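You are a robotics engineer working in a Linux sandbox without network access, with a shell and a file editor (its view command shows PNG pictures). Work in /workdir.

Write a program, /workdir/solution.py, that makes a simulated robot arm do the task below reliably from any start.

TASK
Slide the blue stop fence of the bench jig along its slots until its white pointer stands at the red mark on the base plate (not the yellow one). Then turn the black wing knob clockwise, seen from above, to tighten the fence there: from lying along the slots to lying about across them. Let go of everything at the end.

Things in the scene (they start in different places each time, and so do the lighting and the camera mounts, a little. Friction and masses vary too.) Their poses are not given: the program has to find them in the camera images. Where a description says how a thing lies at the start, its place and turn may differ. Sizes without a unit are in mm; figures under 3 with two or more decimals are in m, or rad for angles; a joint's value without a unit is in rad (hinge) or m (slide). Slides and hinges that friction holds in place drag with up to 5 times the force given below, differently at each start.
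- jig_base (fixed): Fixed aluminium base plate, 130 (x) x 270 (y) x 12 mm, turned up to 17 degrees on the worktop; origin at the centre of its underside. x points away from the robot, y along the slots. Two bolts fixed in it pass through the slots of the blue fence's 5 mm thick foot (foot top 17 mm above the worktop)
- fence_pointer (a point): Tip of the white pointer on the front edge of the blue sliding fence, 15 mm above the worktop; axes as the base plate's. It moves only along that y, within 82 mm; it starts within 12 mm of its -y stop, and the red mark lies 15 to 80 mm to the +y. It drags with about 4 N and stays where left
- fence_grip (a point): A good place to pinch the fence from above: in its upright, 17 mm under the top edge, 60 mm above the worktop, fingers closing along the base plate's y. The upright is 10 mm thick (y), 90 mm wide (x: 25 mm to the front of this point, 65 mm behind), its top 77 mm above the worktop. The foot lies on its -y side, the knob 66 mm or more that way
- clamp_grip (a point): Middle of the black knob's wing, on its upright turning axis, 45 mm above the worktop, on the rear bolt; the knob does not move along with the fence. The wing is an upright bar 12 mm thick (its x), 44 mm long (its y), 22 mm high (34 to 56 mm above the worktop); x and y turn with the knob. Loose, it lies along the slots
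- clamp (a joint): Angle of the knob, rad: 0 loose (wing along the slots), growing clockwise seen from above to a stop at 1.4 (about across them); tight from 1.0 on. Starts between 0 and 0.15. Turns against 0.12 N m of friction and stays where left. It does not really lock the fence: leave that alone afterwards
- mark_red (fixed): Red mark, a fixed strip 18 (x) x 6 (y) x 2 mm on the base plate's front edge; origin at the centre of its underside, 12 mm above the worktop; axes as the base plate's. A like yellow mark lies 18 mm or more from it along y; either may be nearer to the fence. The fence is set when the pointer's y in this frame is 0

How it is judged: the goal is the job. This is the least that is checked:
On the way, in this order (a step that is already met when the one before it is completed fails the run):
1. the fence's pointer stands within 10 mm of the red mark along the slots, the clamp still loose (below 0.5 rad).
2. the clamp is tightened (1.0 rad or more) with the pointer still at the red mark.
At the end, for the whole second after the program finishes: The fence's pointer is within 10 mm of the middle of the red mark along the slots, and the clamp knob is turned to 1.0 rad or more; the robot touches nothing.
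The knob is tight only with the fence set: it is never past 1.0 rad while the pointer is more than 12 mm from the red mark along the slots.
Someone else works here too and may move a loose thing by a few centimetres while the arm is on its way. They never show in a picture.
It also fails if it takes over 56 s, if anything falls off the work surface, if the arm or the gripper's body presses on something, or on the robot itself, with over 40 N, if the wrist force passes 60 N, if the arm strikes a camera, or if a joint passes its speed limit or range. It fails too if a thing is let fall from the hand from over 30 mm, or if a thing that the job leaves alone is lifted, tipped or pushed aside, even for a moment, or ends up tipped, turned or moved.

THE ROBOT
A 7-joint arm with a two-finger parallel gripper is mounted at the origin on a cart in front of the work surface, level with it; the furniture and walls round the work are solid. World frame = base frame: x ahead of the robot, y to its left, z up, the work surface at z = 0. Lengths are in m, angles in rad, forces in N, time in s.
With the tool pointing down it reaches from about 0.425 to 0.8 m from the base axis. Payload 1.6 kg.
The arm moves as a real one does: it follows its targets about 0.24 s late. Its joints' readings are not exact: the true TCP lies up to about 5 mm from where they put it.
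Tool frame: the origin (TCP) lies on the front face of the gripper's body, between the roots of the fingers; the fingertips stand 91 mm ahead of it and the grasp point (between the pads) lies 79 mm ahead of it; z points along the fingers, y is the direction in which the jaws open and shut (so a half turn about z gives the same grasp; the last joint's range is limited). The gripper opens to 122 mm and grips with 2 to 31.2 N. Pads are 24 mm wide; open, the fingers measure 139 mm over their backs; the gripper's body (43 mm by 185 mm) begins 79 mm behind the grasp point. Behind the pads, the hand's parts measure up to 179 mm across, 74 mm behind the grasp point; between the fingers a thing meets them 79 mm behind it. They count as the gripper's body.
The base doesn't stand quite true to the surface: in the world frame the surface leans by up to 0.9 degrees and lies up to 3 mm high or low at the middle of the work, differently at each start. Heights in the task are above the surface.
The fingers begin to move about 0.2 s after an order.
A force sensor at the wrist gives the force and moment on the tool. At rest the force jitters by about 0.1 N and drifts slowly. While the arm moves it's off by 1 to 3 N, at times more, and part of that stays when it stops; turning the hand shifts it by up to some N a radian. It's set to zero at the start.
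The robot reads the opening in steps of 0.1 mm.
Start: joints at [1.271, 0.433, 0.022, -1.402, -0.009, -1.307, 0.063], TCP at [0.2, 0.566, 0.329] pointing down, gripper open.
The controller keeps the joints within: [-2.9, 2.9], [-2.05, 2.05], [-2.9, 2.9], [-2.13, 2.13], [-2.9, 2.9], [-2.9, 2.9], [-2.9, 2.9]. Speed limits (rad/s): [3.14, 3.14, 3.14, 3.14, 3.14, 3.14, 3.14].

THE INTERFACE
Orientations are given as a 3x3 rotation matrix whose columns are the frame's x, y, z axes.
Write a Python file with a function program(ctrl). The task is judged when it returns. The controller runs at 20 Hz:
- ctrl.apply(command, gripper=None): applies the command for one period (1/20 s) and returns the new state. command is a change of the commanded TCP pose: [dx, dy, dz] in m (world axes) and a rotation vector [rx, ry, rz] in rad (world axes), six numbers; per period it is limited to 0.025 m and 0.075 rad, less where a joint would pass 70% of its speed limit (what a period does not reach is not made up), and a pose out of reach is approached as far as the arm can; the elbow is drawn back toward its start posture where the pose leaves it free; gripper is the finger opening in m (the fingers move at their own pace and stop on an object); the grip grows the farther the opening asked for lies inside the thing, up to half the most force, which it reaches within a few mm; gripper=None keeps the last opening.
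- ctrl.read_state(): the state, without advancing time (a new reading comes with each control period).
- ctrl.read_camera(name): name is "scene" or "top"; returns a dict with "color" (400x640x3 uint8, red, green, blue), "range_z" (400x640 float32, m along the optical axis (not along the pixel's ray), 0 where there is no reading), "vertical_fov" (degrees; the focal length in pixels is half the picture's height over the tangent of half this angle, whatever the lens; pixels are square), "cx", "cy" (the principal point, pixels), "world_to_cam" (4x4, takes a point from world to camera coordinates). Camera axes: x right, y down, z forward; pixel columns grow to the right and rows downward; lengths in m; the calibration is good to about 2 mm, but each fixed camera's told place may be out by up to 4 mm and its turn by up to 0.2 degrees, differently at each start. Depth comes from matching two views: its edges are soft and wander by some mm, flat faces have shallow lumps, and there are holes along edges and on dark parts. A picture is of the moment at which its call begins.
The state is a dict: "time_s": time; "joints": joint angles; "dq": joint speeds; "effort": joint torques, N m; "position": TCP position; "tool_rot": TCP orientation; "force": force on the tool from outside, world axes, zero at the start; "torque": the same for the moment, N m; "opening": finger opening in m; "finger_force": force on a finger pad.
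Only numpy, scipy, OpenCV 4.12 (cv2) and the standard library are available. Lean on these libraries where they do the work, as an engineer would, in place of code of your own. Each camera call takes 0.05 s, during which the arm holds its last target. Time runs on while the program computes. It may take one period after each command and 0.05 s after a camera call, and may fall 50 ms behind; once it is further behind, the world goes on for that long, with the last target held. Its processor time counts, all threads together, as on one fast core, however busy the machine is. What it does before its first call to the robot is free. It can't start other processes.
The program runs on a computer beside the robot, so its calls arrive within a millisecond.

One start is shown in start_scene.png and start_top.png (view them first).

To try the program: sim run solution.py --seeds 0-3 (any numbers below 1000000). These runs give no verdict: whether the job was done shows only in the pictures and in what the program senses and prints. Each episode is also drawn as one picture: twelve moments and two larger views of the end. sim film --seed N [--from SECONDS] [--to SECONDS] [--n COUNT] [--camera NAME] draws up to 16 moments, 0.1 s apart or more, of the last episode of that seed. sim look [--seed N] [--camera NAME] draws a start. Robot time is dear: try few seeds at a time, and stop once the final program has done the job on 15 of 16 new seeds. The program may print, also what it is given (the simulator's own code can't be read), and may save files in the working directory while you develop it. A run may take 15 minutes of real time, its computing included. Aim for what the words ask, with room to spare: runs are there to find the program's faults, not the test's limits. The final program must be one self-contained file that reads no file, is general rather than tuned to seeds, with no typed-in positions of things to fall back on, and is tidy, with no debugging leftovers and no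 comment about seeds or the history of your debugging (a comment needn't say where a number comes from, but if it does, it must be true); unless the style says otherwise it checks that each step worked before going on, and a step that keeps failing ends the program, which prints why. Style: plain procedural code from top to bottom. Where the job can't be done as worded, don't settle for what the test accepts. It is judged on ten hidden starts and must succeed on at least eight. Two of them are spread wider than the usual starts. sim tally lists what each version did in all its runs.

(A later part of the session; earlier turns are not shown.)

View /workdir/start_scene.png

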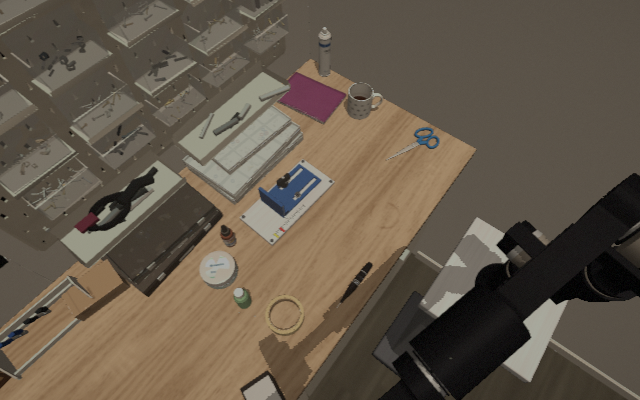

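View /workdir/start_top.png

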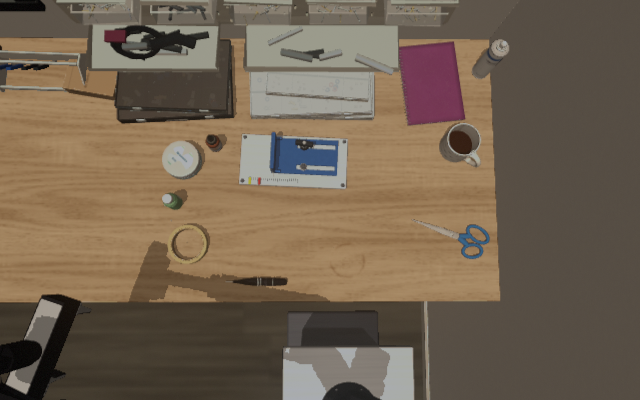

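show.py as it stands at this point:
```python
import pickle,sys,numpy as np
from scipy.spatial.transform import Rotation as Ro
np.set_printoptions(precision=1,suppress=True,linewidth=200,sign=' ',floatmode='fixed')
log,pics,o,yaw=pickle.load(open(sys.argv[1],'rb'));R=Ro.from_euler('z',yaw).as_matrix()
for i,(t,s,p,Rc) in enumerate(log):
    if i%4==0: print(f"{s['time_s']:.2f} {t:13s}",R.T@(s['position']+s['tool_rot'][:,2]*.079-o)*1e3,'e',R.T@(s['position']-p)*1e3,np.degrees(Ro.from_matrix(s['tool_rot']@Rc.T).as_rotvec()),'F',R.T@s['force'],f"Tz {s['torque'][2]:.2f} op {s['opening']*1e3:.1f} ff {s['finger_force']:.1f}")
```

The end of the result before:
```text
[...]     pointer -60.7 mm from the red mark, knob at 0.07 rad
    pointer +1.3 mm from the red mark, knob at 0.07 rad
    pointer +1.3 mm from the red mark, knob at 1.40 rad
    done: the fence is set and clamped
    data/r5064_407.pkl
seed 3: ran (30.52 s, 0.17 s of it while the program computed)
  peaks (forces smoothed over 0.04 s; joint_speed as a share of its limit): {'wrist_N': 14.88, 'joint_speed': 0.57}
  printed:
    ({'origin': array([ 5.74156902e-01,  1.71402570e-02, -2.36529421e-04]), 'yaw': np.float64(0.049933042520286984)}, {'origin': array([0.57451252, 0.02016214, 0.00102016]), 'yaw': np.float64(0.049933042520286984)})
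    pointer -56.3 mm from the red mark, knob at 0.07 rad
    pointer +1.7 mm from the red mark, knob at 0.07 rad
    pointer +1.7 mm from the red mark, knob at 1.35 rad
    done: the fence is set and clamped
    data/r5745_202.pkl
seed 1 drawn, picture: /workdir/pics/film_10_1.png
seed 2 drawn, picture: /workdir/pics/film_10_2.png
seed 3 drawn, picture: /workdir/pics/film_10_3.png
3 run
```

```bash
cd /workdir; python3 show.py data/r5812_16.pkl | sed -n 15,125p
```

```bash
cd /workdir; python3 show.py data/r5064_407.pkl | sed -n 25,145p
```

```text
3.38 pinch/move    [-13.8 188.5 169.6] e [-0.1 68.9 18.7] [-0.4 -0.1 -4.0] F [-0.7 -1.2 -0.3] Tz -0.00 op 44.0 ff 0.0
3.58 pinch/move    [ -8.1 126.7 156.8] e [  0.9  53.7  16.6] [-0.4 -0.2 -3.4] F [-0.9 -0.3 -1.5] Tz 0.01 op 44.0 ff 0.0
3.78 pinch/move    [ -8.3  72.7 143.6] e [-0.9 21.6  8.4] [-0.6  0.1 -2.7] F [ 0.3 -0.7 -0.0] Tz 0.03 op 44.0 ff 0.0
3.98 pinch/move    [ -6.7  49.3 137.6] e [ 0.7 -1.0  2.6] [-0.5  0.1 -1.4] F [-0.6  0.0 -0.3] Tz 0.01 op 44.0 ff 0.0
4.18 pinch/move    [ -4.0  47.1 136.0] e [ 3.2 -3.3  1.3] [-0.4  0.0 -0.6] F [-0.4  0.1  0.0] Tz 0.00 op 44.0 ff 0.0
4.38 pinch/move    [ -2.5  47.4 135.3] e [ 4.6 -3.0  6.9] [-0.4 -0.1 -0.2] F [-0.2  0.3  0.3] Tz 0.01 op 44.0 ff 0.0
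4.58 pinch/move    [   0.6   47.0  131.0] e [ 7.1 -3.3 16.0] [-0.4 -0.4 -0.2] F [ 0.1 -0.2  0.9] Tz 0.01 op 44.0 ff 0.0
4.78 pinch/move    [ -1.8  47.0 117.3] e [ 5.2 -3.4 19.8] [-0.4 -0.1 -0.2] F [-0.2 -0.1 -0.0] Tz -0.00 op 44.0 ff 0.0
4.98 pinch/move    [ -2.5  46.8 100.4] e [ 4.6 -3.6 20.3] [-0.4 -0.0 -0.3] F [-1.1 -0.5  0.8] Tz 0.01 op 44.0 ff 0.0
5.18 pinch/move    [-2.8 46.8 83.4] e [ 4.4 -3.6 16.7] [-0.4 -0.0 -0.3] F [-0.3  0.2  0.7] Tz 0.02 op 44.0 ff 0.0
5.38 pinch/move    [-2.9 46.8 69.8] e [ 4.3 -3.6  9.6] [-0.4 -0.0 -0.3] F [-0.7 -0.1 -0.3] Tz -0.00 op 44.0 ff 0.0
5.58 pinch/move    [-2.9 46.8 62.7] e [ 4.2 -3.6  2.7] [-0.4 -0.0 -0.3] F [-0.3  0.3  0.1] Tz -0.00 op 44.0 ff 0.0
5.78 pinch/move    [-2.8 46.8 61.1] e [ 4.3 -3.6  1.1] [-0.4 -0.0 -0.3] F [-0.2  0.1 -0.0] Tz 0.01 op 44.0 ff 0.0
5.98 slide_/pinch  [-2.6 46.7 60.3] e [ 0.4  0.4 -0.2] [-0.4 -0.0 -0.2] F [-0.8 -0.1  0.4] Tz 0.00 op 44.0 ff 0.0
6.18 slide_/pinch  [-1.1 45.6 59.6] e [ 1.2 -0.2  0.5] [-0.4  0.1 -0.2] F [-0.2  0.2  0.3] Tz 0.01 op 41.5 ff 0.0
6.38 slide_/pinch  [  1.4  43.0  59.6] e [ 1.2 -0.5  0.5] [-0.4  0.1 -0.2] F [-0.7  0.5 -0.3] Tz 0.01 op 35.2 ff 0.0
6.58 slide_/pinch  [  4.1  40.1  59.8] e [ 0.9 -0.4  0.3] [-0.4  0.0 -0.3] F [-0.6  0.2  0.2] Tz 0.01 op 28.8 ff 0.0
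6.78 slide_/pinch  [  6.4  38.3  59.9] e [ 0.6  0.9 -0.1] [-0.3  0.1 -0.3] F [-1.7  2.0  0.7] Tz 0.01 op 22.5 ff 0.8
6.98 slide_/pinch  [  8.8  41.3  59.6] e [ 1.3 -1.2  0.1] [-0.2  0.3 -0.2] F [-2.8  4.4  1.6] Tz 0.00 op 16.1 ff 2.0
7.18 slide_/pinch  [  9.1  41.1  59.3] e [ 2.3 -1.3 -0.9] [-0.3  0.4 -0.3] F [-4.2  3.1  1.4] Tz -0.09 op 10.0 ff 15.6
7.38 pinch/relax   [  9.1  41.1  59.3] e [ 2.6 -1.5 -0.9] [-0.3  0.4 -0.3] F [-4.3  3.6  2.4] Tz -0.03 op 10.0 ff 15.6
7.58 pinch/relax   [  9.2  41.1  59.4] e [ 2.9 -1.5 -1.2] [-0.3  0.5 -0.3] F [-4.9  3.4  3.3] Tz -0.02 op 10.0 ff 15.6
7.78 set_an/slide_ [  9.2  41.1  59.3] e [ 3.1  0.0 -1.9] [-0.4  0.5 -0.3] F [-5.2  3.5  3.9] Tz -0.04 op 10.0 ff 15.6
7.98 set_an/slide_ [  9.2  40.5  59.3] e [ 3.1 -2.4 -2.3] [-0.3  0.5 -0.3] F [-5.1  3.8  4.7] Tz -0.03 op 10.0 ff 15.6
8.18 set_an/slide_ [  9.2  40.5  59.3] e [ 3.2 -5.9 -2.3] [-0.4  0.5 -0.3] F [-4.9  3.2  4.9] Tz -0.01 op 10.0 ff 15.6
8.38 set_an/slide_ [  9.2  40.5  59.3] e [  3.4 -10.8  -2.5] [-0.5  0.6 -0.3] F [-5.5  2.6  5.3] Tz -0.01 op 10.0 ff 15.6
8.58 set_an/slide_ [  9.2  40.5  59.3] e [  3.7 -16.7  -2.1] [-0.7  0.5 -0.4] F [-5.6  0.7  4.5] Tz 0.00 op 10.0 ff 15.7
8.78 set_an/slide_ [  9.2  40.6  59.3] e [  3.0 -23.3  -2.4] [-0.8  0.4 -0.5] F [-4.6 -1.1  4.3] Tz 0.09 op 10.1 ff 15.8
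8.98 set_an/slide_ [  9.2  43.7  59.4] e [  1.6 -26.4   0.8] [-1.3  0.1 -0.6] F [-2.1 -5.5 -1.1] Tz 0.17 op 10.2 ff 15.9
9.18 set_an/slide_ [  9.3  56.5  59.3] e [  2.9 -20.6  -1.3] [-1.1  0.2 -0.5] F [-4.4 -4.2  2.7] Tz 0.09 op 10.1 ff 15.8
9.38 set_an/slide_ [  9.3  64.3  59.4] e [  2.3 -18.9  -0.3] [-1.0  0.2 -0.5] F [-4.5 -4.1  0.6] Tz 0.08 op 10.1 ff 15.7
9.58 set_an/slide_ [  9.3  70.4  59.4] e [  2.6 -17.5  -0.6] [-1.0  0.2 -0.5] F [-4.2 -3.7  1.9] Tz 0.09 op 10.1 ff 15.7
9.78 set_an/slide_ [  9.3  75.4  59.4] e [  2.3 -15.7  -0.6] [-1.0  0.2 -0.5] F [-3.9 -4.3  1.5] Tz 0.10 op 10.1 ff 15.7
9.98 set_an/slide_ [  9.4  78.9  59.4] e [  2.4 -13.6  -0.5] [-1.0  0.2 -0.5] F [-4.0 -3.7  1.2] Tz 0.09 op 10.1 ff 15.7
10.18 set_an/slide_ [  9.4  80.6  59.4] e [  2.6 -12.0  -0.7] [-1.0  0.2 -0.5] F [-4.1 -3.8  1.7] Tz 0.09 op 10.1 ff 15.7
10.38 set_an/slide_ [  9.4  81.1  59.4] e [  2.4 -11.5  -0.4] [-1.0  0.2 -0.5] F [-3.9 -4.2  1.1] Tz 0.09 op 10.1 ff 15.7
10.58 set_an/slide_ [  9.4  81.3  59.4] e [  2.5 -11.3  -0.5] [-1.0  0.2 -0.5] F [-4.1 -4.2  1.6] Tz 0.09 op 10.1 ff 15.7
10.78 set_an/slide_ [  9.3  81.5  59.4] e [  2.6 -11.0  -0.8] [-1.0  0.2 -0.5] F [-4.0 -3.7  1.0] Tz 0.08 op 10.1 ff 15.7
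10.98 set_an/slide_ [  9.4  81.8  59.4] e [  2.6 -10.7  -0.6] [-1.0  0.2 -0.5] F [-4.2 -4.1  1.4] Tz 0.07 op 10.1 ff 15.7
11.18 set_an/slide_ [  9.4  82.0  59.4] e [  2.6 -10.6  -0.9] [-1.0  0.2 -0.5] F [-4.3 -4.1  1.6] Tz 0.07 op 10.1 ff 15.7
11.38 set_an/slide_ [  9.4  82.3  59.4] e [  2.6 -10.3  -0.5] [-1.0  0.2 -0.4] F [-3.9 -4.1  1.3] Tz 0.07 op 10.1 ff 15.7
11.58 let_go/relax  [  9.4  82.4  59.4] e [ 2.5  3.4 -0.6] [-1.0  0.2 -0.4] F [-3.9 -4.2  1.6] Tz 0.06 op 10.1 ff 15.7
11.78 let_go/relax  [  9.3  82.5  59.4] e [ 2.7  1.2 -1.9] [-0.4  0.4 -0.4] F [-4.4 -0.2  4.7] Tz 0.09 op 10.0 ff 15.6
11.98 let_go/relax  [  9.4  82.5  59.4] e [ 3.0  0.8 -1.4] [-0.3  0.4 -0.4] F [-4.9 -0.6  2.2] Tz 0.00 op 10.0 ff 15.6
12.18 let_go/relax  [  9.4  82.4  59.4] e [ 3.0 -0.1 -0.8] [-0.3  0.4 -0.3] F [-5.2  0.7  2.1] Tz 0.01 op 10.0 ff 15.6
12.38 let_go/relax  [  9.4  82.4  59.4] e [ 3.2  0.1 -1.1] [-0.3  0.4 -0.4] F [-5.7  0.5  2.3] Tz -0.01 op 10.0 ff 15.6
12.58 let_go/relax  [  9.4  82.4  59.4] e [ 3.2 -0.1 -0.6] [-0.3  0.4 -0.4] F [-5.6  0.7  1.3] Tz 0.02 op 10.0 ff 15.6
12.78 let_go/relax  [  9.4  82.4  59.4] e [ 3.4 -0.1 -0.8] [-0.3  0.4 -0.3] F [-6.0  0.8  1.8] Tz -0.01 op 10.0 ff 15.6
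12.98 let_go/relax  [  9.4  82.4  59.4] e [ 3.4 -0.1 -0.7] [-0.3  0.4 -0.3] F [-6.0  0.7  1.6] Tz -0.01 op 10.0 ff 15.6
13.18 let_go/relax  [  9.4  82.4  59.4] e [ 3.5  0.0 -0.9] [-0.3  0.4 -0.3] F [-6.0  0.8  1.8] Tz 0.00 op 10.0 ff 15.6
13.38 let_go/relax  [  9.4  82.4  59.4] e [ 3.4 -0.1 -0.8] [-0.3  0.4 -0.3] F [-6.0  1.0  1.9] Tz -0.01 op 10.0 ff 15.6
13.58 slide_/open_h [  9.4  82.4  59.4] e [ 3.4 -0.2 -0.8] [-0.3  0.4 -0.3] F [-6.5  0.5  1.8] Tz -0.00 op 10.0 ff 15.6
13.78 slide_/open_h [ 13.7  82.7  61.3] e [ 6.9  0.2  1.0] [-0.2 -0.3 -0.3] F [-3.1  0.4  1.2] Tz 0.00 op 31.2 ff 0.0
13.98 lift/move     [ 13.9  82.9  61.5] e [ 7.0  0.4  0.4] [-0.2 -0.3 -0.0] F [-0.2  0.7  0.3] Tz -0.01 op 43.8 ff 0.0
14.18 lift/move     [ 12.0  81.0  63.2] e [  5.5  -1.4 -15.7] [-0.3 -0.1 -0.1] F [ 0.6 -0.5  0.6] Tz 0.02 op 44.0 ff 0.0
14.38 lift/move     [  8.9  79.9  77.4] e [  2.8  -2.6 -31.8] [-0.4  0.3 -0.2] F [-0.6 -0.1  0.4] Tz 0.01 op 44.0 ff 0.0
14.58 lift/move     [  10.6   79.0  105.5] e [  4.2  -3.4 -26.3] [-0.4 -0.0 -0.3] F [-0.7  1.0 -0.3] Tz 0.00 op 44.0 ff 0.0
14.78 lift/move     [  11.0   78.6  127.4] e [ 4.4 -3.7 -7.6] [-0.4 -0.1 -0.3] F [-0.1 -0.4  0.2] Tz 0.01 op 44.0 ff 0.0
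14.98 stand_/move   [  10.1   78.6  134.0] e [  6.1 -19.6  -5.2] [-0.4  0.0  0.5] F [-0.2  0.2  0.2] Tz 0.02 op 44.0 ff 0.0
15.18 stand_/move   [   8.4   83.9  141.1] e [ 10.9 -57.4  -9.6] [-0.7 -0.2  1.1] F [-1.4 -1.5 -0.7] Tz -0.01 op 44.0 ff 0.0
15.38 stand_/move   [   7.1  130.3  152.5] e [ 18.3 -71.6 -14.2] [-0.3 -0.5  3.2] F [ 0.4 -1.0  0.4] Tz -0.01 op 44.0 ff 0.0
15.58 stand_/move   [ -1.8 185.6 167.4] e [ 19.3 -78.8 -15.9] [-0.3 -0.4  3.5] F [-1.2 -0.5 -0.6] Tz 0.00 op 44.0 ff 0.0
15.78 stand_/move   [-14.3 246.1 181.2] e [ 14.9 -67.1 -15.1] [-0.5  0.1  2.9] F [ 0.0  0.1 -1.3] Tz 0.01 op 44.0 ff 0.0
15.98 stand_/move   [-22.5 298.3 194.3] e [ 10.3 -38.4  -8.2] [-0.4  0.0  1.8] F [-0.4 -0.3  0.3] Tz 0.01 op 44.0 ff 0.0
16.18 stand_/move   [-27.4 325.1 201.2] e [  5.6 -12.6  -1.6] [-0.4  0.0  0.3] F [-0.8  1.2  0.2] Tz 0.00 op 44.0 ff 0.0
16.48 pinch/move    [-28.6 332.5 203.5] e [ 4.0 -1.2  1.8] [-0.4  0.0 -0.6] F [-0.7 -0.1  0.1] Tz -0.01 op 44.0 ff 0.0
16.68 pinch/move    [-27.2 331.1 203.5] e [  2.1  28.3   9.9] [-0.3 -0.1 -1.8] F [-0.5  0.9  0.7] Tz 0.00 op 44.0 ff 0.0
16.88 pinch/move    [-22.4 306.3 195.8] e [  1.1  57.8  16.5] [-0.1 -0.3 -3.0] F [-0.4  0.8  0.4] Tz 0.00 op 44.0 ff 0.0
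17.08 pinch/move    [-16.1 255.9 184.3] e [  0.8  71.8  21.8] [-0.1 -0.5 -4.0] F [-0.9  0.2 -0.9] Tz -0.01 op 44.0 ff 0.0
17.28 pinch/move    [-10.2 193.7 172.4] e [  0.7  68.0  25.1] [-0.1 -0.6 -4.0] F [-0.0 -0.8 -0.8] Tz 0.00 op 44.0 ff 0.0
17.48 pinch/move    [ -4.2 134.7 157.9] e [  2.8  47.0  20.5] [-0.2 -0.7 -3.0] F [ 0.5 -0.1 -0.6] Tz -0.01 op 44.0 ff 0.0
17.68 pinch/move    [ -3.7  88.0 146.5] e [  2.7   9.7  11.5] [-0.4 -0.6 -2.0] F [-1.1 -0.3  0.5] Tz 0.01 op 44.0 ff 0.0
17.88 pinch/move    [ -3.8  75.4 140.0] e [ 2.9 -3.0  5.0] [-0.4 -0.3 -0.8] F [ 0.2 -0.4  0.6] Tz 0.00 op 44.0 ff 0.0
18.08 pinch/move    [ -3.6  75.0 136.5] e [ 3.4 -3.5  4.0] [-0.4 -0.1 -0.4] F [-0.0  0.0  0.1] Tz 0.01 op 44.0 ff 0.0
18.28 pinch/move    [ -2.0  74.8 133.6] e [ 4.9 -3.7 11.3] [-0.4 -0.2 -0.3] F [-0.3  0.2  0.6] Tz 0.00 op 44.0 ff 0.0
18.48 pinch/move    [   0.3   75.6  125.1] e [ 6.9 -2.9 18.6] [-0.3 -0.4 -0.2] F [-0.7  0.2  0.6] Tz 0.01 op 44.0 ff 0.0
18.68 pinch/move    [ -1.9  76.1 109.2] e [ 5.1 -2.4 20.7] [-0.4 -0.1 -0.2] F [-0.3 -0.5  0.6] Tz -0.00 op 44.0 ff 0.0
18.88 pinch/move    [-2.5 75.5 91.7] e [ 4.6 -3.1 19.1] [-0.4 -0.0 -0.2] F [-0.4 -0.1  0.7] Tz -0.01 op 44.0 ff 0.0
19.08 pinch/move    [-2.8 75.0 76.0] e [ 4.3 -3.6 13.5] [-0.4 -0.0 -0.3] F [-0.2 -0.2 -0.2] Tz 0.00 op 44.0 ff 0.0
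19.28 pinch/move    [-2.9 74.9 65.4] e [ 4.2 -3.7  5.4] [-0.4 -0.0 -0.3] F [-0.1  0.1 -0.3] Tz 0.01 op 44.0 ff 0.0
19.48 pinch/move    [-2.8 74.9 61.6] e [ 4.3 -3.6  1.6] [-0.4 -0.0 -0.3] F [-0.4 -0.3 -0.2] Tz -0.00 op 44.0 ff 0.0
19.68 slide_/pinch  [-2.8 74.9 60.8] e [ 0.1  0.6 -0.1] [-0.4 -0.0 -0.3] F [-0.6  0.0 -0.1] Tz -0.00 op 44.0 ff 0.0
19.88 slide_/pinch  [-3.5 74.9 59.1] e [ 0.4  0.4 -0.2] [-0.5  0.3 -0.1] F [-0.4  0.1 -0.1] Tz 0.00 op 44.0 ff 0.0
20.08 slide_/pinch  [-0.3 72.5 59.6] e [ 0.6 -0.3 -0.1] [-0.4  0.1 -0.2] F [-0.7  0.3 -0.0] Tz -0.00 op 38.4 ff 0.0
20.28 slide_/pinch  [  1.9  71.5  59.8] e [ 0.4  0.2 -0.2] [-0.3  0.2 -0.2] F [-1.9  1.9  0.7] Tz 0.01 op 32.1 ff 0.6
20.48 slide_/pinch  [  2.3  72.7  59.5] e [ 2.3 -2.5 -1.0] [-0.2  0.4  0.3] F [-3.7  4.0  1.4] Tz -0.01 op 25.7 ff 2.0
20.68 slide_/pinch  [  2.2  72.7  59.5] e [ 2.3 -2.1 -0.8] [-0.2  0.5 -0.2] F [-3.7  3.8  1.8] Tz -0.02 op 19.3 ff 2.0
20.88 slide_/pinch  [  2.2  72.7  59.5] e [ 2.5 -1.9 -0.8] [-0.2  0.5 -0.3] F [-3.9  3.6  1.3] Tz -0.00 op 13.0 ff 2.0
21.08 slide_/pinch  [  2.2  72.7  59.5] e [ 2.4 -1.9 -0.7] [-0.2  0.5 -0.3] F [-3.7  4.0  1.3] Tz -0.01 op 10.0 ff 15.6
21.28 pinch/relax   [  2.2  72.7  59.5] e [ 2.3 -1.9 -0.7] [-0.2  0.5 -0.3] F [-3.6  3.6  1.4] Tz -0.01 op 10.0 ff 15.6
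21.48 pinch/relax   [  2.2  72.7  59.5] e [ 2.4 -1.8 -0.8] [-0.2  0.5 -0.3] F [-3.6  3.9  1.2] Tz -0.01 op 10.0 ff 15.6
21.68 set_an/slide_ [  2.2  72.7  59.5] e [ 2.2 -0.8 -0.8] [-0.2  0.5 -0.3] F [-3.5  3.9  1.5] Tz -0.02 op 10.0 ff 15.6
21.88 set_an/slide_ [  2.2  72.7  59.5] e [ 2.3 -3.3 -0.8] [-0.2  0.5 -0.3] F [-3.5  3.9  1.2] Tz -0.00 op 10.0 ff 15.6
22.08 set_an/slide_ [  2.2  72.7  59.5] e [ 2.4 -6.7 -0.7] [-0.3  0.5 -0.3] F [-3.7  3.4  1.2] Tz -0.01 op 10.0 ff 15.6
22.28 set_an/slide_ [  2.2  72.8  59.5] e [ 2.9 -9.8 -0.6] [-0.5  0.4 -0.3] F [-5.5  0.2  1.3] Tz -0.01 op 10.0 ff 15.7
22.48 set_an/slide_ [  2.2  72.8  59.5] e [  3.5 -12.6  -0.9] [-0.6  0.4 -0.4] F [-6.0  0.0  1.8] Tz 0.01 op 10.0 ff 15.7
22.68 set_an/slide_ [  2.2  72.8  59.5] e [  3.6 -13.8  -1.2] [-0.7  0.3 -0.4] F [-5.9 -1.1  2.4] Tz 0.07 op 10.0 ff 15.7
22.88 set_an/slide_ [  2.2  72.8  59.5] e [  3.3 -13.7  -1.1] [-0.7  0.3 -0.4] F [-5.6 -1.3  2.0] Tz 0.10 op 10.1 ff 15.7
23.08 set_an/slide_ [  2.2  72.8  59.5] e [  3.3 -13.7  -0.9] [-0.7  0.3 -0.4] F [-5.4 -1.5  1.8] Tz 0.09 op 10.1 ff 15.8
23.28 set_an/slide_ [  2.2  72.8  59.5] e [  3.2 -13.7  -1.0] [-0.8  0.3 -0.4] F [-5.7 -1.2  1.9] Tz 0.12 op 10.1 ff 15.8
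23.48 set_an/slide_ [  2.2  72.8  59.5] e [  3.3 -13.7  -1.0] [-0.8  0.3 -0.4] F [-5.6 -1.5  2.1] Tz 0.10 op 10.1 ff 15.8
23.68 set_an/slide_ [  2.2  72.8  59.5] e [  3.3 -13.7  -0.9] [-0.8  0.3 -0.5] F [-5.6 -1.3  1.7] Tz 0.11 op 10.1 ff 15.8
23.88 set_an/slide_ [  2.2  72.8  59.5] e [  3.3 -13.7  -1.1] [-0.7  0.3 -0.4] F [-5.6 -1.4  1.9] Tz 0.12 op 10.1 ff 15.8
24.08 set_an/slide_ [  2.2  72.8  59.5] e [  3.2 -13.7  -1.0] [-0.8  0.3 -0.4] F [-5.5 -1.4  1.9] Tz 0.10 op 10.1 ff 15.8
24.28 let_go/relax  [  2.2  72.8  59.5] e [ 3.3  1.7 -1.0] [-0.7  0.3 -0.4] F [-5.7 -1.4  2.0] Tz 0.10 op 10.1 ff 15.8
24.48 let_go/relax  [  2.2  72.8  59.5] e [ 3.3 -0.7 -1.8] [-0.7  0.3 -0.3] F [-5.4 -0.6  2.5] Tz -0.02 op 10.1 ff 15.7
24.68 let_go/relax  [  2.2  72.7  59.5] e [ 3.0 -1.5 -1.9] [-0.5  0.4 -0.3] F [-5.0  3.0  3.7] Tz -0.00 op 10.0 ff 15.6
24.88 let_go/relax  [  2.2  72.7  59.5] e [ 2.9 -1.4 -1.7] [-0.4  0.4 -0.3] F [-4.7  3.0  3.3] Tz -0.01 op 10.0 ff 15.6
25.08 let_go/relax  [  2.2  72.7  59.5] e [ 2.7 -1.1 -1.6] [-0.4  0.4 -0.3] F [-4.2  3.5  3.4] Tz -0.01 op 10.0 ff 15.6
25.28 let_go/relax  [  2.2  72.7  59.5] e [ 2.8 -1.2 -1.6] [-0.4  0.4 -0.3] F [-4.3  3.1  3.2] Tz 0.00 op 10.0 ff 15.6
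25.48 let_go/relax  [  2.2  72.7  59.5] e [ 2.6 -1.2 -1.8] [-0.4  0.4 -0.3] F [-4.7  3.0  3.1] Tz -0.00 op 10.0 ff 15.6
```

```text
5.40 pinch/move    [-5.0 51.0 64.9] e [ 1.7  1.4  4.9] [-0.3 -0.2  0.0] F [-0.4  0.1  0.1] Tz -0.01 op 44.0 ff 0.0
5.60 pinch/move    [-5.0 51.0 63.6] e [ 1.7  1.4  3.6] [-0.3 -0.2  0.0] F [-0.3  0.1  0.1] Tz 0.01 op 44.0 ff 0.0
5.80 slide_/pinch  [-5.4 50.8 63.0] e [-0.8  0.5 -0.1] [-0.4 -0.0  0.0] F [ 0.1 -0.1  0.2] Tz -0.00 op 44.0 ff 0.0
6.00 slide_/pinch  [-6.1 50.0 62.6] e [ 0.3  0.7 -0.1] [-0.5  0.3  0.0] F [-0.1 -0.1 -0.0] Tz -0.01 op 40.1 ff 0.0
6.20 slide_/pinch  [-5.4 50.3 62.9] e [ 0.4  0.8  0.5] [-0.5  0.2  0.0] F [ 0.2  0.3 -0.2] Tz -0.01 op 33.7 ff 0.0
6.40 slide_/pinch  [-4.1 50.9 65.0] e [ 0.5  0.6  0.6] [-0.4 -0.1  0.0] F [-0.5 -0.5 -0.2] Tz 0.01 op 27.2 ff 0.0
6.60 slide_/pinch  [-3.8 48.2 66.8] e [ 0.6  0.2  0.6] [-0.4  0.2 -0.4] F [-1.2 -1.4 -0.8] Tz 0.00 op 20.8 ff 0.4
6.80 slide_/pinch  [-1.6 45.1 68.7] e [-0.4  0.6  0.5] [-0.5 -0.0 -0.2] F [-0.0 -2.0 -2.1] Tz -0.01 op 14.5 ff 1.0
7.00 slide_/pinch  [-1.4 43.1 69.2] e [ 0.4  2.4  2.2] [-0.5  0.1 -0.4] F [-1.0 -3.1 -4.1] Tz -0.00 op 10.1 ff 15.6
7.20 pinch/relax   [-1.4 43.0 69.2] e [ 0.7  2.0  3.0] [-0.3  0.1 -0.3] F [-2.0 -3.3 -6.1] Tz -0.05 op 10.1 ff 15.5
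7.40 pinch/relax   [-1.4 43.0 69.2] e [ 2.0  2.3  3.4] [-0.3  0.1 -0.2] F [-4.5 -3.9 -6.4] Tz -0.12 op 10.1 ff 15.5
7.60 set_an/slide_ [-1.4 43.1 69.2] e [ 1.5 -0.1  3.5] [-0.3 -0.0 -0.1] F [-3.6 -3.9 -6.6] Tz -0.13 op 10.1 ff 15.5
7.80 set_an/slide_ [-1.4 44.3 69.2] e [ 1.4 -1.1  3.3] [-0.3 -0.0 -0.1] F [-3.3 -4.2 -5.7] Tz -0.13 op 10.1 ff 15.6
8.00 set_an/slide_ [-1.4 45.7 69.2] e [ 1.1 -3.6  2.6] [-0.4 -0.1 -0.1] F [-2.5 -4.2 -4.7] Tz -0.14 op 10.1 ff 15.6
8.20 set_an/slide_ [-1.4 47.5 69.3] e [ 0.5 -7.1  2.3] [-0.4 -0.1 -0.2] F [-2.0 -4.4 -5.5] Tz -0.10 op 10.1 ff 15.5
8.40 set_an/slide_ [-1.4 53.4 69.4] e [-0.3 -7.9  6.9] [-0.3 -0.2 -0.1] F [  0.4  -4.0 -16.0] Tz -0.10 op 10.1 ff 15.5
8.60 set_an/slide_ [-1.3 61.5 69.4] e [ 1.0 -7.0  5.0] [-0.2 -0.1 -0.1] F [-4.6 -4.5 -6.1] Tz -0.14 op 10.1 ff 15.6
8.80 set_an/slide_ [-1.3 69.3 69.6] e [ 0.5 -6.7  6.0] [-0.2 -0.3 -0.0] F [ -1.2  -4.3 -13.8] Tz -0.16 op 10.1 ff 15.5
9.00 set_an/slide_ [-1.2 76.8 69.6] e [ 1.6 -6.4  3.8] [-0.2 -0.2 -0.1] F [-5.3 -4.4 -5.3] Tz -0.17 op 10.1 ff 15.6
9.20 set_an/slide_ [-1.3 84.0 69.8] e [ 0.4 -5.9  5.5] [-0.3 -0.3 -0.0] F [ -1.7  -4.0 -12.3] Tz -0.17 op 10.1 ff 15.6
9.40 set_an/slide_ [-1.2 90.9 69.8] e [ 1.4 -4.7  3.1] [-0.3 -0.2 -0.0] F [-4.7 -4.0 -5.1] Tz -0.20 op 10.1 ff 15.6
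9.60 set_an/slide_ [-1.2 96.4 69.9] e [ 0.8 -3.4  5.1] [-0.3 -0.2 -0.0] F [ -2.2  -4.7 -10.6] Tz -0.17 op 10.1 ff 15.6
9.80 set_an/slide_ [ -1.2 101.1  69.9] e [ 1.5 -1.4  3.3] [-0.3 -0.2 -0.0] F [-4.0 -4.4 -6.4] Tz -0.20 op 10.1 ff 15.6
10.00 let_go/relax  [ -1.2 103.9  70.0] e [ 1.1  2.9  4.7] [-0.3 -0.2 -0.0] F [-3.2 -4.1 -9.0] Tz -0.20 op 10.1 ff 15.6
10.20 let_go/relax  [ -1.2 104.5  70.0] e [ 1.1  2.5  4.0] [-0.3 -0.2  0.0] F [-3.4 -4.3 -7.5] Tz -0.21 op 10.1 ff 15.6
10.40 let_go/relax  [ -1.2 105.0  70.0] e [ 1.1  2.6  3.9] [-0.3 -0.2  0.1] F [-3.2 -4.2 -7.6] Tz -0.25 op 10.1 ff 15.6
10.60 let_go/relax  [ -1.2 105.4  70.0] e [ 0.8  2.4  3.8] [-0.3 -0.2  0.1] F [-3.2 -4.1 -7.0] Tz -0.26 op 10.1 ff 15.6
10.80 let_go/relax  [ -1.2 105.5  70.0] e [ 1.2  2.2  3.4] [-0.3 -0.2  0.1] F [-3.8 -3.8 -5.9] Tz -0.25 op 10.1 ff 15.6
11.00 let_go/relax  [ -1.1 105.5  70.0] e [ 1.5  2.4  2.8] [-0.3 -0.2  0.1] F [-3.9 -3.7 -5.7] Tz -0.24 op 10.1 ff 15.6
11.20 let_go/relax  [ -1.1 105.4  70.0] e [ 1.4  2.4  3.0] [-0.3 -0.2  0.1] F [-3.9 -3.6 -5.2] Tz -0.24 op 10.1 ff 15.6
11.40 let_go/relax  [ -1.2 105.4  70.0] e [ 1.4  2.3  2.6] [-0.3 -0.2  0.1] F [-3.7 -3.8 -5.2] Tz -0.25 op 10.1 ff 15.6
11.60 let_go/relax  [ -1.2 105.4  70.0] e [ 1.5  2.3  2.4] [-0.3 -0.2  0.1] F [-4.2 -3.9 -4.8] Tz -0.25 op 10.1 ff 15.6
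11.80 let_go/relax  [ -1.1 105.4  70.0] e [ 1.5  2.4  2.4] [-0.3 -0.1  0.1] F [-4.4 -3.7 -4.7] Tz -0.25 op 10.1 ff 15.6
12.00 slide_/open_h [ -1.2 105.4  70.0] e [ 1.8  2.3  2.4] [-0.3 -0.1  0.1] F [-3.9 -3.9 -4.4] Tz -0.24 op 10.1 ff 15.6
12.20 slide_/open_h [   5.6  112.1   73.1] e [ 7.0  8.1  5.5] [ 0.0 -1.4  1.0] F [ 1.1  0.3  0.1] Tz 0.00 op 31.3 ff 0.0
12.40 lift/move     [   2.1  113.4   72.7] e [ 3.9  9.6  4.3] [-0.1 -1.0  0.9] F [ 0.0  0.6  0.6] Tz 0.00 op 43.8 ff 0.0
12.60 lift/move     [ -1.1 106.1  72.1] e [  1.9   3.0 -14.6] [-0.3 -0.1  0.3] F [-0.3 -0.5 -0.7] Tz -0.01 op 44.0 ff 0.0
12.80 lift/move     [ -4.7 102.7  86.7] e [ -1.1  -0.1 -29.2] [-0.5  0.4  0.1] F [-0.7  0.4  0.2] Tz -0.02 op 44.0 ff 0.0
13.00 lift/move     [ -0.7 105.5 114.6] e [  1.9   2.1 -19.6] [-0.3 -0.4  0.1] F [ 0.0 -0.4  0.0] Tz -0.00 op 44.0 ff 0.0
13.20 stand_/move   [ -0.9 105.1 132.9] e [ 2.4  0.9 -2.4] [-0.3 -0.3  0.0] F [ 0.2 -0.2  0.0] Tz 0.01 op 44.0 ff 0.0
13.40 stand_/move   [ -2.0 104.4 137.9] e [ 17.1 -19.3  -4.5] [-0.4 -0.2 -1.7] F [ 0.2 -0.4 -0.0] Tz -0.01 op 44.0 ff 0.0
13.60 stand_/move   [-12.8 115.3 145.8] e [ 38.3 -48.5 -11.1] [-0.6 -0.1 -4.2] F [-0.1 -2.9 -0.1] Tz -0.00 op 44.0 ff 0.0
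13.80 stand_/move   [-47.2 165.1 158.5] e [ 42.9 -48.6 -16.1] [-0.2 -0.2 -3.8] F [ 0.0 -1.2  0.2] Tz -0.00 op 44.0 ff 0.0
14.00 stand_/move   [-84.4 212.2 175.3] e [ 40.4 -45.6 -15.1] [-0.1 -0.3 -3.5] F [-0.5 -1.3  0.3] Tz -0.01 op 44.0 ff 0.0
14.20 stand_/move   [-119.7  255.5  190.7] e [ 25.4 -28.1  -8.8] [-0.1 -0.3 -2.1] F [-0.5 -0.7  0.4] Tz 0.00 op 44.0 ff 0.0
14.40 stand_/move   [-140.9  281.1  201.5] e [ 6.8 -6.0  0.7] [-0.1 -0.3 -0.3] F [ 0.1 -0.3 -0.6] Tz -0.01 op 44.0 ff 0.0
14.70 pinch/move    [-146.6  288.4  206.2] e [ 0.5  2.0  5.5] [-0.1 -0.5  0.0] F [-0.1  0.1  0.2] Tz 0.01 op 44.0 ff 0.0
14.90 pinch/move    [-145.2  287.1  206.5] e [-6.9 15.9  9.0] [-0.1 -0.5 -3.0] F [-0.1 -0.2  0.2] Tz -0.00 op 44.0 ff 0.0
15.10 pinch/move    [-137.3  276.9  200.8] e [-18.5  39.2  10.2] [-0.1 -0.4 -7.1] F [-2.1  1.0  0.5] Tz -0.01 op 44.0 ff 0.0
15.30 pinch/move    [-118.8  246.7  192.4] e [-27.7  56.7  11.6] [ -0.2  -0.2 -10.9] F [-1.0  0.3  0.8] Tz 0.00 op 44.0 ff 0.0
15.50 pinch/move    [-91.3 202.2 183.4] e [-32.8  67.6  14.0] [ -0.2  -0.3 -13.4] F [-1.1  0.5  0.2] Tz -0.01 op 44.0 ff 0.0
15.70 pinch/move    [-58.7 148.3 172.5] e [-33.3  70.1  14.8] [ -0.1  -0.3 -13.9] F [-0.1  0.8  1.5] Tz -0.01 op 44.0 ff 0.0
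15.90 pinch/move    [-25.0  91.2 164.4] e [-29.3  62.7  17.0] [  0.0  -0.6 -13.1] F [ 0.8  1.4  0.2] Tz 0.00 op 44.0 ff 0.0
16.10 pinch/move    [   4.2   39.8  155.9] e [-22.2  48.6  16.2] [  0.2  -0.7 -10.4] F [-1.1  0.8  0.4] Tz 0.00 op 44.0 ff 0.0
16.30 pinch/move    [ 24.5  -5.5 145.5] e [-13.1  23.6  10.0] [-0.0 -0.3 -6.8] F [ 0.9  0.2  0.6] Tz -0.00 op 44.0 ff 0.0
16.50 pinch/move    [ 36.2 -27.8 140.8] e [-2.8  3.8  5.8] [ 0.0 -0.2 -2.4] F [ 0.6 -0.9 -0.2] Tz 0.01 op 44.0 ff 0.0
16.70 pinch/move    [ 40.0 -31.0 139.3] e [ 0.9  0.5  4.3] [ 0.1 -0.3 -0.4] F [-0.4 -0.0  0.1] Tz 0.00 op 44.0 ff 0.0
16.90 pinch/move    [ 39.9 -27.4 138.4] e [ 0.8  4.0  7.5] [ 0.2 -0.4  0.3] F [-0.1 -0.5  1.0] Tz -0.01 op 44.0 ff 0.0
17.10 pinch/move    [ 41.7 -29.0 135.2] e [  2.5   2.4  15.8] [ 0.2 -0.5  0.1] F [-0.0  0.6 -0.0] Tz -0.01 op 44.0 ff 0.0
17.30 pinch/move    [ 43.3 -28.9 125.0] e [  3.8   2.3  22.2] [ 0.2 -0.7  0.1] F [ 0.0  0.1  0.6] Tz -0.00 op 44.0 ff 0.0
17.50 pinch/move    [ 41.6 -29.7 108.4] e [  2.4   1.6  24.1] [ 0.2 -0.4  0.0] F [ 0.3 -0.2 -0.5] Tz 0.00 op 44.0 ff 0.0
17.70 pinch/move    [ 41.1 -29.9  90.3] e [  1.9   1.5  22.7] [ 0.2 -0.4  0.0] F [ 0.1 -0.4 -0.4] Tz -0.00 op 44.0 ff 0.0
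17.90 pinch/move    [ 40.8 -29.9  73.8] e [  1.7   1.5  17.7] [ 0.2 -0.3  0.0] F [-0.4 -0.5  0.1] Tz 0.00 op 44.0 ff 0.0
18.10 pinch/move    [ 40.7 -29.9  62.0] e [  1.6   1.5  10.0] [ 0.2 -0.3  0.0] F [-0.1  0.4 -0.2] Tz -0.01 op 44.0 ff 0.0
18.30 pinch/move    [ 40.7 -29.9  56.8] e [ 1.6  1.5  4.8] [ 0.2 -0.3  0.0] F [-0.0  0.2  0.4] Tz 0.01 op 44.0 ff 0.0
18.50 pinch/move    [ 40.7 -30.0  55.7] e [ 1.6  1.4  3.7] [ 0.2 -0.4  0.0] F [-0.2  0.5  0.0] Tz 0.00 op 44.0 ff 0.0
18.70 turn_k/pinch  [ 39.6 -29.9  55.6] e [-1.1 -0.1 -0.1] [ 0.2 -0.2  0.0] F [ 0.2 -0.3  0.5] Tz -0.00 op 44.0 ff 0.0
18.90 turn_k/pinch  [ 39.2 -29.5  56.9] e [ 0.5  0.3  0.2] [ 0.1  0.0  0.0] F [ 0.1  0.1 -0.2] Tz 0.00 op 40.1 ff 0.0
19.10 turn_k/pinch  [ 40.2 -28.4  57.8] e [ 0.3  0.2  0.5] [ 0.2 -0.1  0.0] F [-0.0 -0.1 -0.1] Tz -0.01 op 33.7 ff 0.0
19.30 turn_k/pinch  [ 41.3 -27.4  59.2] e [ 0.2  0.2  0.4] [ 0.2 -0.2  0.0] F [ 0.1 -0.0  0.0] Tz -0.01 op 27.2 ff 0.0
19.50 turn_k/pinch  [ 42.6 -26.4  60.7] e [ 0.0  0.1  0.5] [ 0.2 -0.2  0.0] F [ 0.2 -0.0 -0.3] Tz -0.01 op 20.8 ff 0.0
19.70 turn_k/pinch  [ 40.9 -26.0  61.5] e [ 0.1  0.3  0.2] [ 0.2  0.2  0.1] F [-2.5 -0.6 -0.8] Tz 0.02 op 14.5 ff 1.3
19.90 turn_k/pinch  [ 39.8 -25.9  61.6] e [ 2.1  0.8  1.2] [ 0.1  0.3  0.2] F [-3.9 -1.4 -4.6] Tz 0.07 op 11.9 ff 15.6
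20.10 pinch/relax   [ 39.7 -25.9  61.6] e [ 1.9  1.1  3.1] [ 0.1  0.0  0.1] F [-4.2 -1.9 -5.8] Tz 0.09 op 11.9 ff 15.6
20.30 pinch/relax   [ 39.7 -25.9  61.6] e [ 1.7  0.9  2.9] [ 0.1 -0.2  0.1] F [-4.2 -2.1 -6.4] Tz 0.12 op 11.9 ff 15.6
20.50 set_an/turn_k [ 39.7 -25.9  61.6] e [ 1.6  0.9  3.5] [ 0.2 -0.3  0.6] F [-4.0 -1.9 -6.9] Tz 0.16 op 11.9 ff 15.6
20.70 set_an/turn_k [ 39.7 -25.9  61.7] e [ 1.5  0.8  3.8] [ 0.2 -0.4  2.3] F [-3.6 -1.5 -8.3] Tz 0.20 op 11.9 ff 15.6
20.90 set_an/turn_k [ 39.8 -26.0  61.7] e [ 0.5  0.6  5.3] [ 0.2 -0.5  4.1] F [ -2.1  -2.2 -11.8] Tz 0.21 op 11.9 ff 15.6
21.10 set_an/turn_k [ 40.1 -26.0  61.7] e [-0.8 -0.0  6.7] [ 0.1 -0.6  5.9] F [ -0.5  -0.7 -12.0] Tz 0.21 op 11.9 ff 15.6
21.30 set_an/turn_k [ 40.5 -26.1  61.7] e [ 0.6  0.5  4.9] [ 0.1 -0.6  7.4] F [ -2.5  -0.8 -10.6] Tz 0.21 op 11.9 ff 15.6
21.50 set_an/turn_k [ 41.0 -26.3  61.7] e [-0.2  0.6  6.4] [ 0.1 -0.7  8.5] F [ -0.5  -1.0 -12.2] Tz 0.23 op 11.9 ff 15.6
21.70 set_an/turn_k [ 41.6 -26.6  61.7] e [ 0.5  0.7  4.9] [ 0.0 -0.7  9.3] F [-2.1 -2.0 -9.7] Tz 0.22 op 11.9 ff 15.6
21.90 set_an/turn_k [ 42.1 -27.0  61.7] e [-0.7  0.8  6.3] [-0.0 -0.7  9.6] F [ -0.7  -2.0 -11.5] Tz 0.23 op 11.9 ff 15.6
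22.10 set_an/turn_k [ 42.7 -27.5  61.6] e [-0.1  0.8  4.9] [-0.0 -0.6  9.5] F [ -1.9  -1.7 -10.1] Tz 0.22 op 11.9 ff 15.6
22.30 set_an/turn_k [ 43.1 -28.0  61.7] e [-0.1  1.1  6.1] [-0.1 -0.6  8.8] F [ -1.3  -1.3 -12.1] Tz 0.22 op 11.9 ff 15.6
22.50 set_an/turn_k [ 43.5 -28.5  61.6] e [ 0.4  0.8  5.2] [-0.1 -0.6  7.8] F [ -2.4  -1.8 -10.7] Tz 0.22 op 11.9 ff 15.6
22.70 set_an/turn_k [ 43.7 -29.1  61.6] e [ 0.1  1.0  5.5] [-0.1 -0.6  6.4] F [ -1.9  -1.4 -10.7] Tz 0.23 op 11.9 ff 15.6
22.90 set_an/turn_k [ 43.9 -29.5  61.6] e [ 0.2  0.8  5.6] [-0.1 -0.5  4.6] F [ -2.1  -1.9 -11.0] Tz 0.21 op 11.9 ff 15.6
23.10 set_an/turn_k [ 44.0 -29.8  61.6] e [ 0.4  0.9  5.6] [-0.1 -0.5  2.7] F [-2.4 -1.4 -9.9] Tz 0.20 op 11.9 ff 15.6
23.30 set_an/turn_k [ 44.1 -30.0  61.5] e [ 1.1  1.1  3.7] [-0.2 -0.3  0.7] F [-3.7 -1.2 -7.7] Tz 0.21 op 11.9 ff 15.6
23.50 set_an/turn_k [ 44.2 -29.9  61.5] e [ 1.7  1.7  2.5] [-0.4 -0.2  0.2] F [-5.3 -2.2 -2.5] Tz 0.19 op 11.9 ff 15.7
23.70 let_go/relax  [ 44.3 -29.9  61.4] e [ 2.7  1.9 -1.2] [-0.5 -0.0  0.1] F [-5.8 -2.5  1.2] Tz 0.18 op 11.9 ff 15.7
23.90 let_go/relax  [ 44.3 -29.9  61.5] e [ 2.3  2.2  1.7] [-0.5  0.1  0.1] F [-5.6 -2.3 -2.7] Tz 0.20 op 11.9 ff 15.7
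24.10 let_go/relax  [ 44.4 -29.9  61.4] e [ 3.2  2.2  0.7] [-0.5  0.2  0.1] F [-6.7 -2.7 -2.1] Tz 0.20 op 11.9 ff 15.7
24.30 let_go/relax  [ 44.4 -29.9  61.5] e [ 3.2  2.2  1.3] [-0.5  0.2  0.1] F [-6.6 -2.4 -2.3] Tz 0.20 op 11.9 ff 15.7
24.50 let_go/relax  [ 44.4 -29.9  61.5] e [ 3.2  2.3  1.0] [-0.5  0.2  0.1] F [-6.5 -2.7 -2.2] Tz 0.20 op 11.9 ff 15.7
24.70 let_go/relax  [ 44.4 -29.9  61.5] e [ 3.3  2.3  1.2] [-0.5  0.2  0.1] F [-6.3 -2.4 -2.3] Tz 0.20 op 11.9 ff 15.7
24.90 let_go/relax  [ 44.4 -29.9  61.5] e [ 3.4  2.2  1.1] [-0.5  0.2  0.1] F [-6.7 -2.5 -2.1] Tz 0.20 op 11.9 ff 15.7
25.10 let_go/relax  [ 44.4 -29.9  61.5] e [ 3.2  2.3  1.2] [-0.5  0.2  0.1] F [-6.3 -2.4 -2.1] Tz 0.21 op 11.9 ff 15.7
25.30 let_go/relax  [ 44.4 -29.9  61.5] e [ 3.3  2.2  1.2] [-0.5  0.2  0.1] F [-6.6 -2.5 -2.2] Tz 0.20 op 11.9 ff 15.7
25.50 turn_k/open_h [ 44.4 -29.9  61.5] e [ 3.4  2.2  1.1] [-0.5  0.2  0.1] F [-6.7 -2.6 -2.1] Tz 0.19 op 11.9 ff 15.7
25.70 turn_k/open_h [ 53.3 -27.2  64.9] e [ 10.2   4.3   4.5] [-0.4 -1.4 -0.9] F [-0.7 -0.1  3.0] Tz -0.01 op 24.0 ff 0.0
25.90 turn_k/open_h [ 48.4 -25.5  65.1] e [ 5.8  6.0  4.8] [-0.3 -1.0  0.0] F [ 0.3 -0.4 -0.1] Tz 0.00 op 43.5 ff 0.0
26.10 lift/move     [ 43.9 -29.1  65.1] e [ 2.2  2.6 -7.6] [-0.3 -0.3  0.0] F [ 0.0 -0.4  0.1] Tz -0.00 op 44.0 ff 0.0
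26.30 lift/move     [ 40.5 -31.2  74.7] e [ -0.7   0.6 -26.9] [-0.3  0.1  0.0] F [-0.7 -0.4 -0.7] Tz -0.00 op 44.0 ff 0.0
26.50 lift/move     [ 42.5 -30.7 101.0] e [  1.0   1.0 -26.9] [-0.3 -0.2  0.0] F [-0.5  0.4  0.1] Tz 0.00 op 44.0 ff 0.0
26.70 lift/move     [ 43.3 -30.5 126.0] e [ 1.6  1.2 -9.0] [-0.3 -0.3  0.0] F [-0.4  0.3 -0.5] Tz -0.01 op 44.0 ff 0.0
26.90 stand_/move   [ 43.0 -30.3 135.8] e [ 4.8 -4.4 -0.3] [-0.3 -0.3 -0.1] F [-0.1 -0.3 -0.1] Tz 0.00 op 44.0 ff 0.0
27.10 stand_/move   [ 41.4 -27.0 139.8] e [ 17.7 -25.7  -1.4] [-0.3 -0.4 -0.7] F [ 0.0  0.2 -0.5] Tz 0.00 op 44.0 ff 0.0
27.30 stand_/move   [ 29.9  -4.0 145.6] e [ 30.4 -44.0  -4.2] [-0.2 -0.6 -1.2] F [ 0.2 -0.1 -0.6] Tz -0.01 op 44.0 ff 0.0
27.50 stand_/move   [   6.3   38.2  153.5] e [ 37.9 -54.2  -7.1] [-0.2 -0.6 -0.9] F [ 0.5 -0.3 -0.6] Tz -0.00 op 44.0 ff 0.0
27.70 stand_/move   [-22.4  87.1 163.8] e [ 43.0 -62.1  -8.5] [-0.1 -0.6 -1.2] F [ 0.4 -0.6  0.4] Tz 0.00 op 44.0 ff 0.0
27.90 stand_/move   [-60.2 140.8 172.6] e [ 38.2 -61.9 -10.8] [-0.4  0.1 -0.9] F [-0.1  0.3  0.7] Tz 0.00 op 44.0 ff 0.0
28.10 stand_/move   [-93.2 198.5 184.8] e [ 31.2 -49.2  -7.9] [-0.1 -0.3 -0.3] F [-0.3  0.6  0.7] Tz 0.00 op 44.0 ff 0.0
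28.30 stand_/move   [-120.4  242.7  198.1] e [ 21.0 -34.5  -0.6] [ 0.1 -0.6 -0.2] F [-0.5 -0.3  0.5] Tz 0.01 op 44.0 ff 0.0
28.50 stand_/move   [-139.1  273.1  204.5] e [  8.3 -14.3   3.7] [ 0.1 -0.6  0.1] F [ 0.1  0.8  0.2] Tz 0.00 op 44.0 ff 0.0
28.70 stand_/move   [-145.1  284.9  204.8] e [ 2.5 -2.0  4.0] [-0.2 -0.4  0.1] F [ 0.3 -0.3  0.2] Tz 0.01 op 44.0 ff 0.0
```

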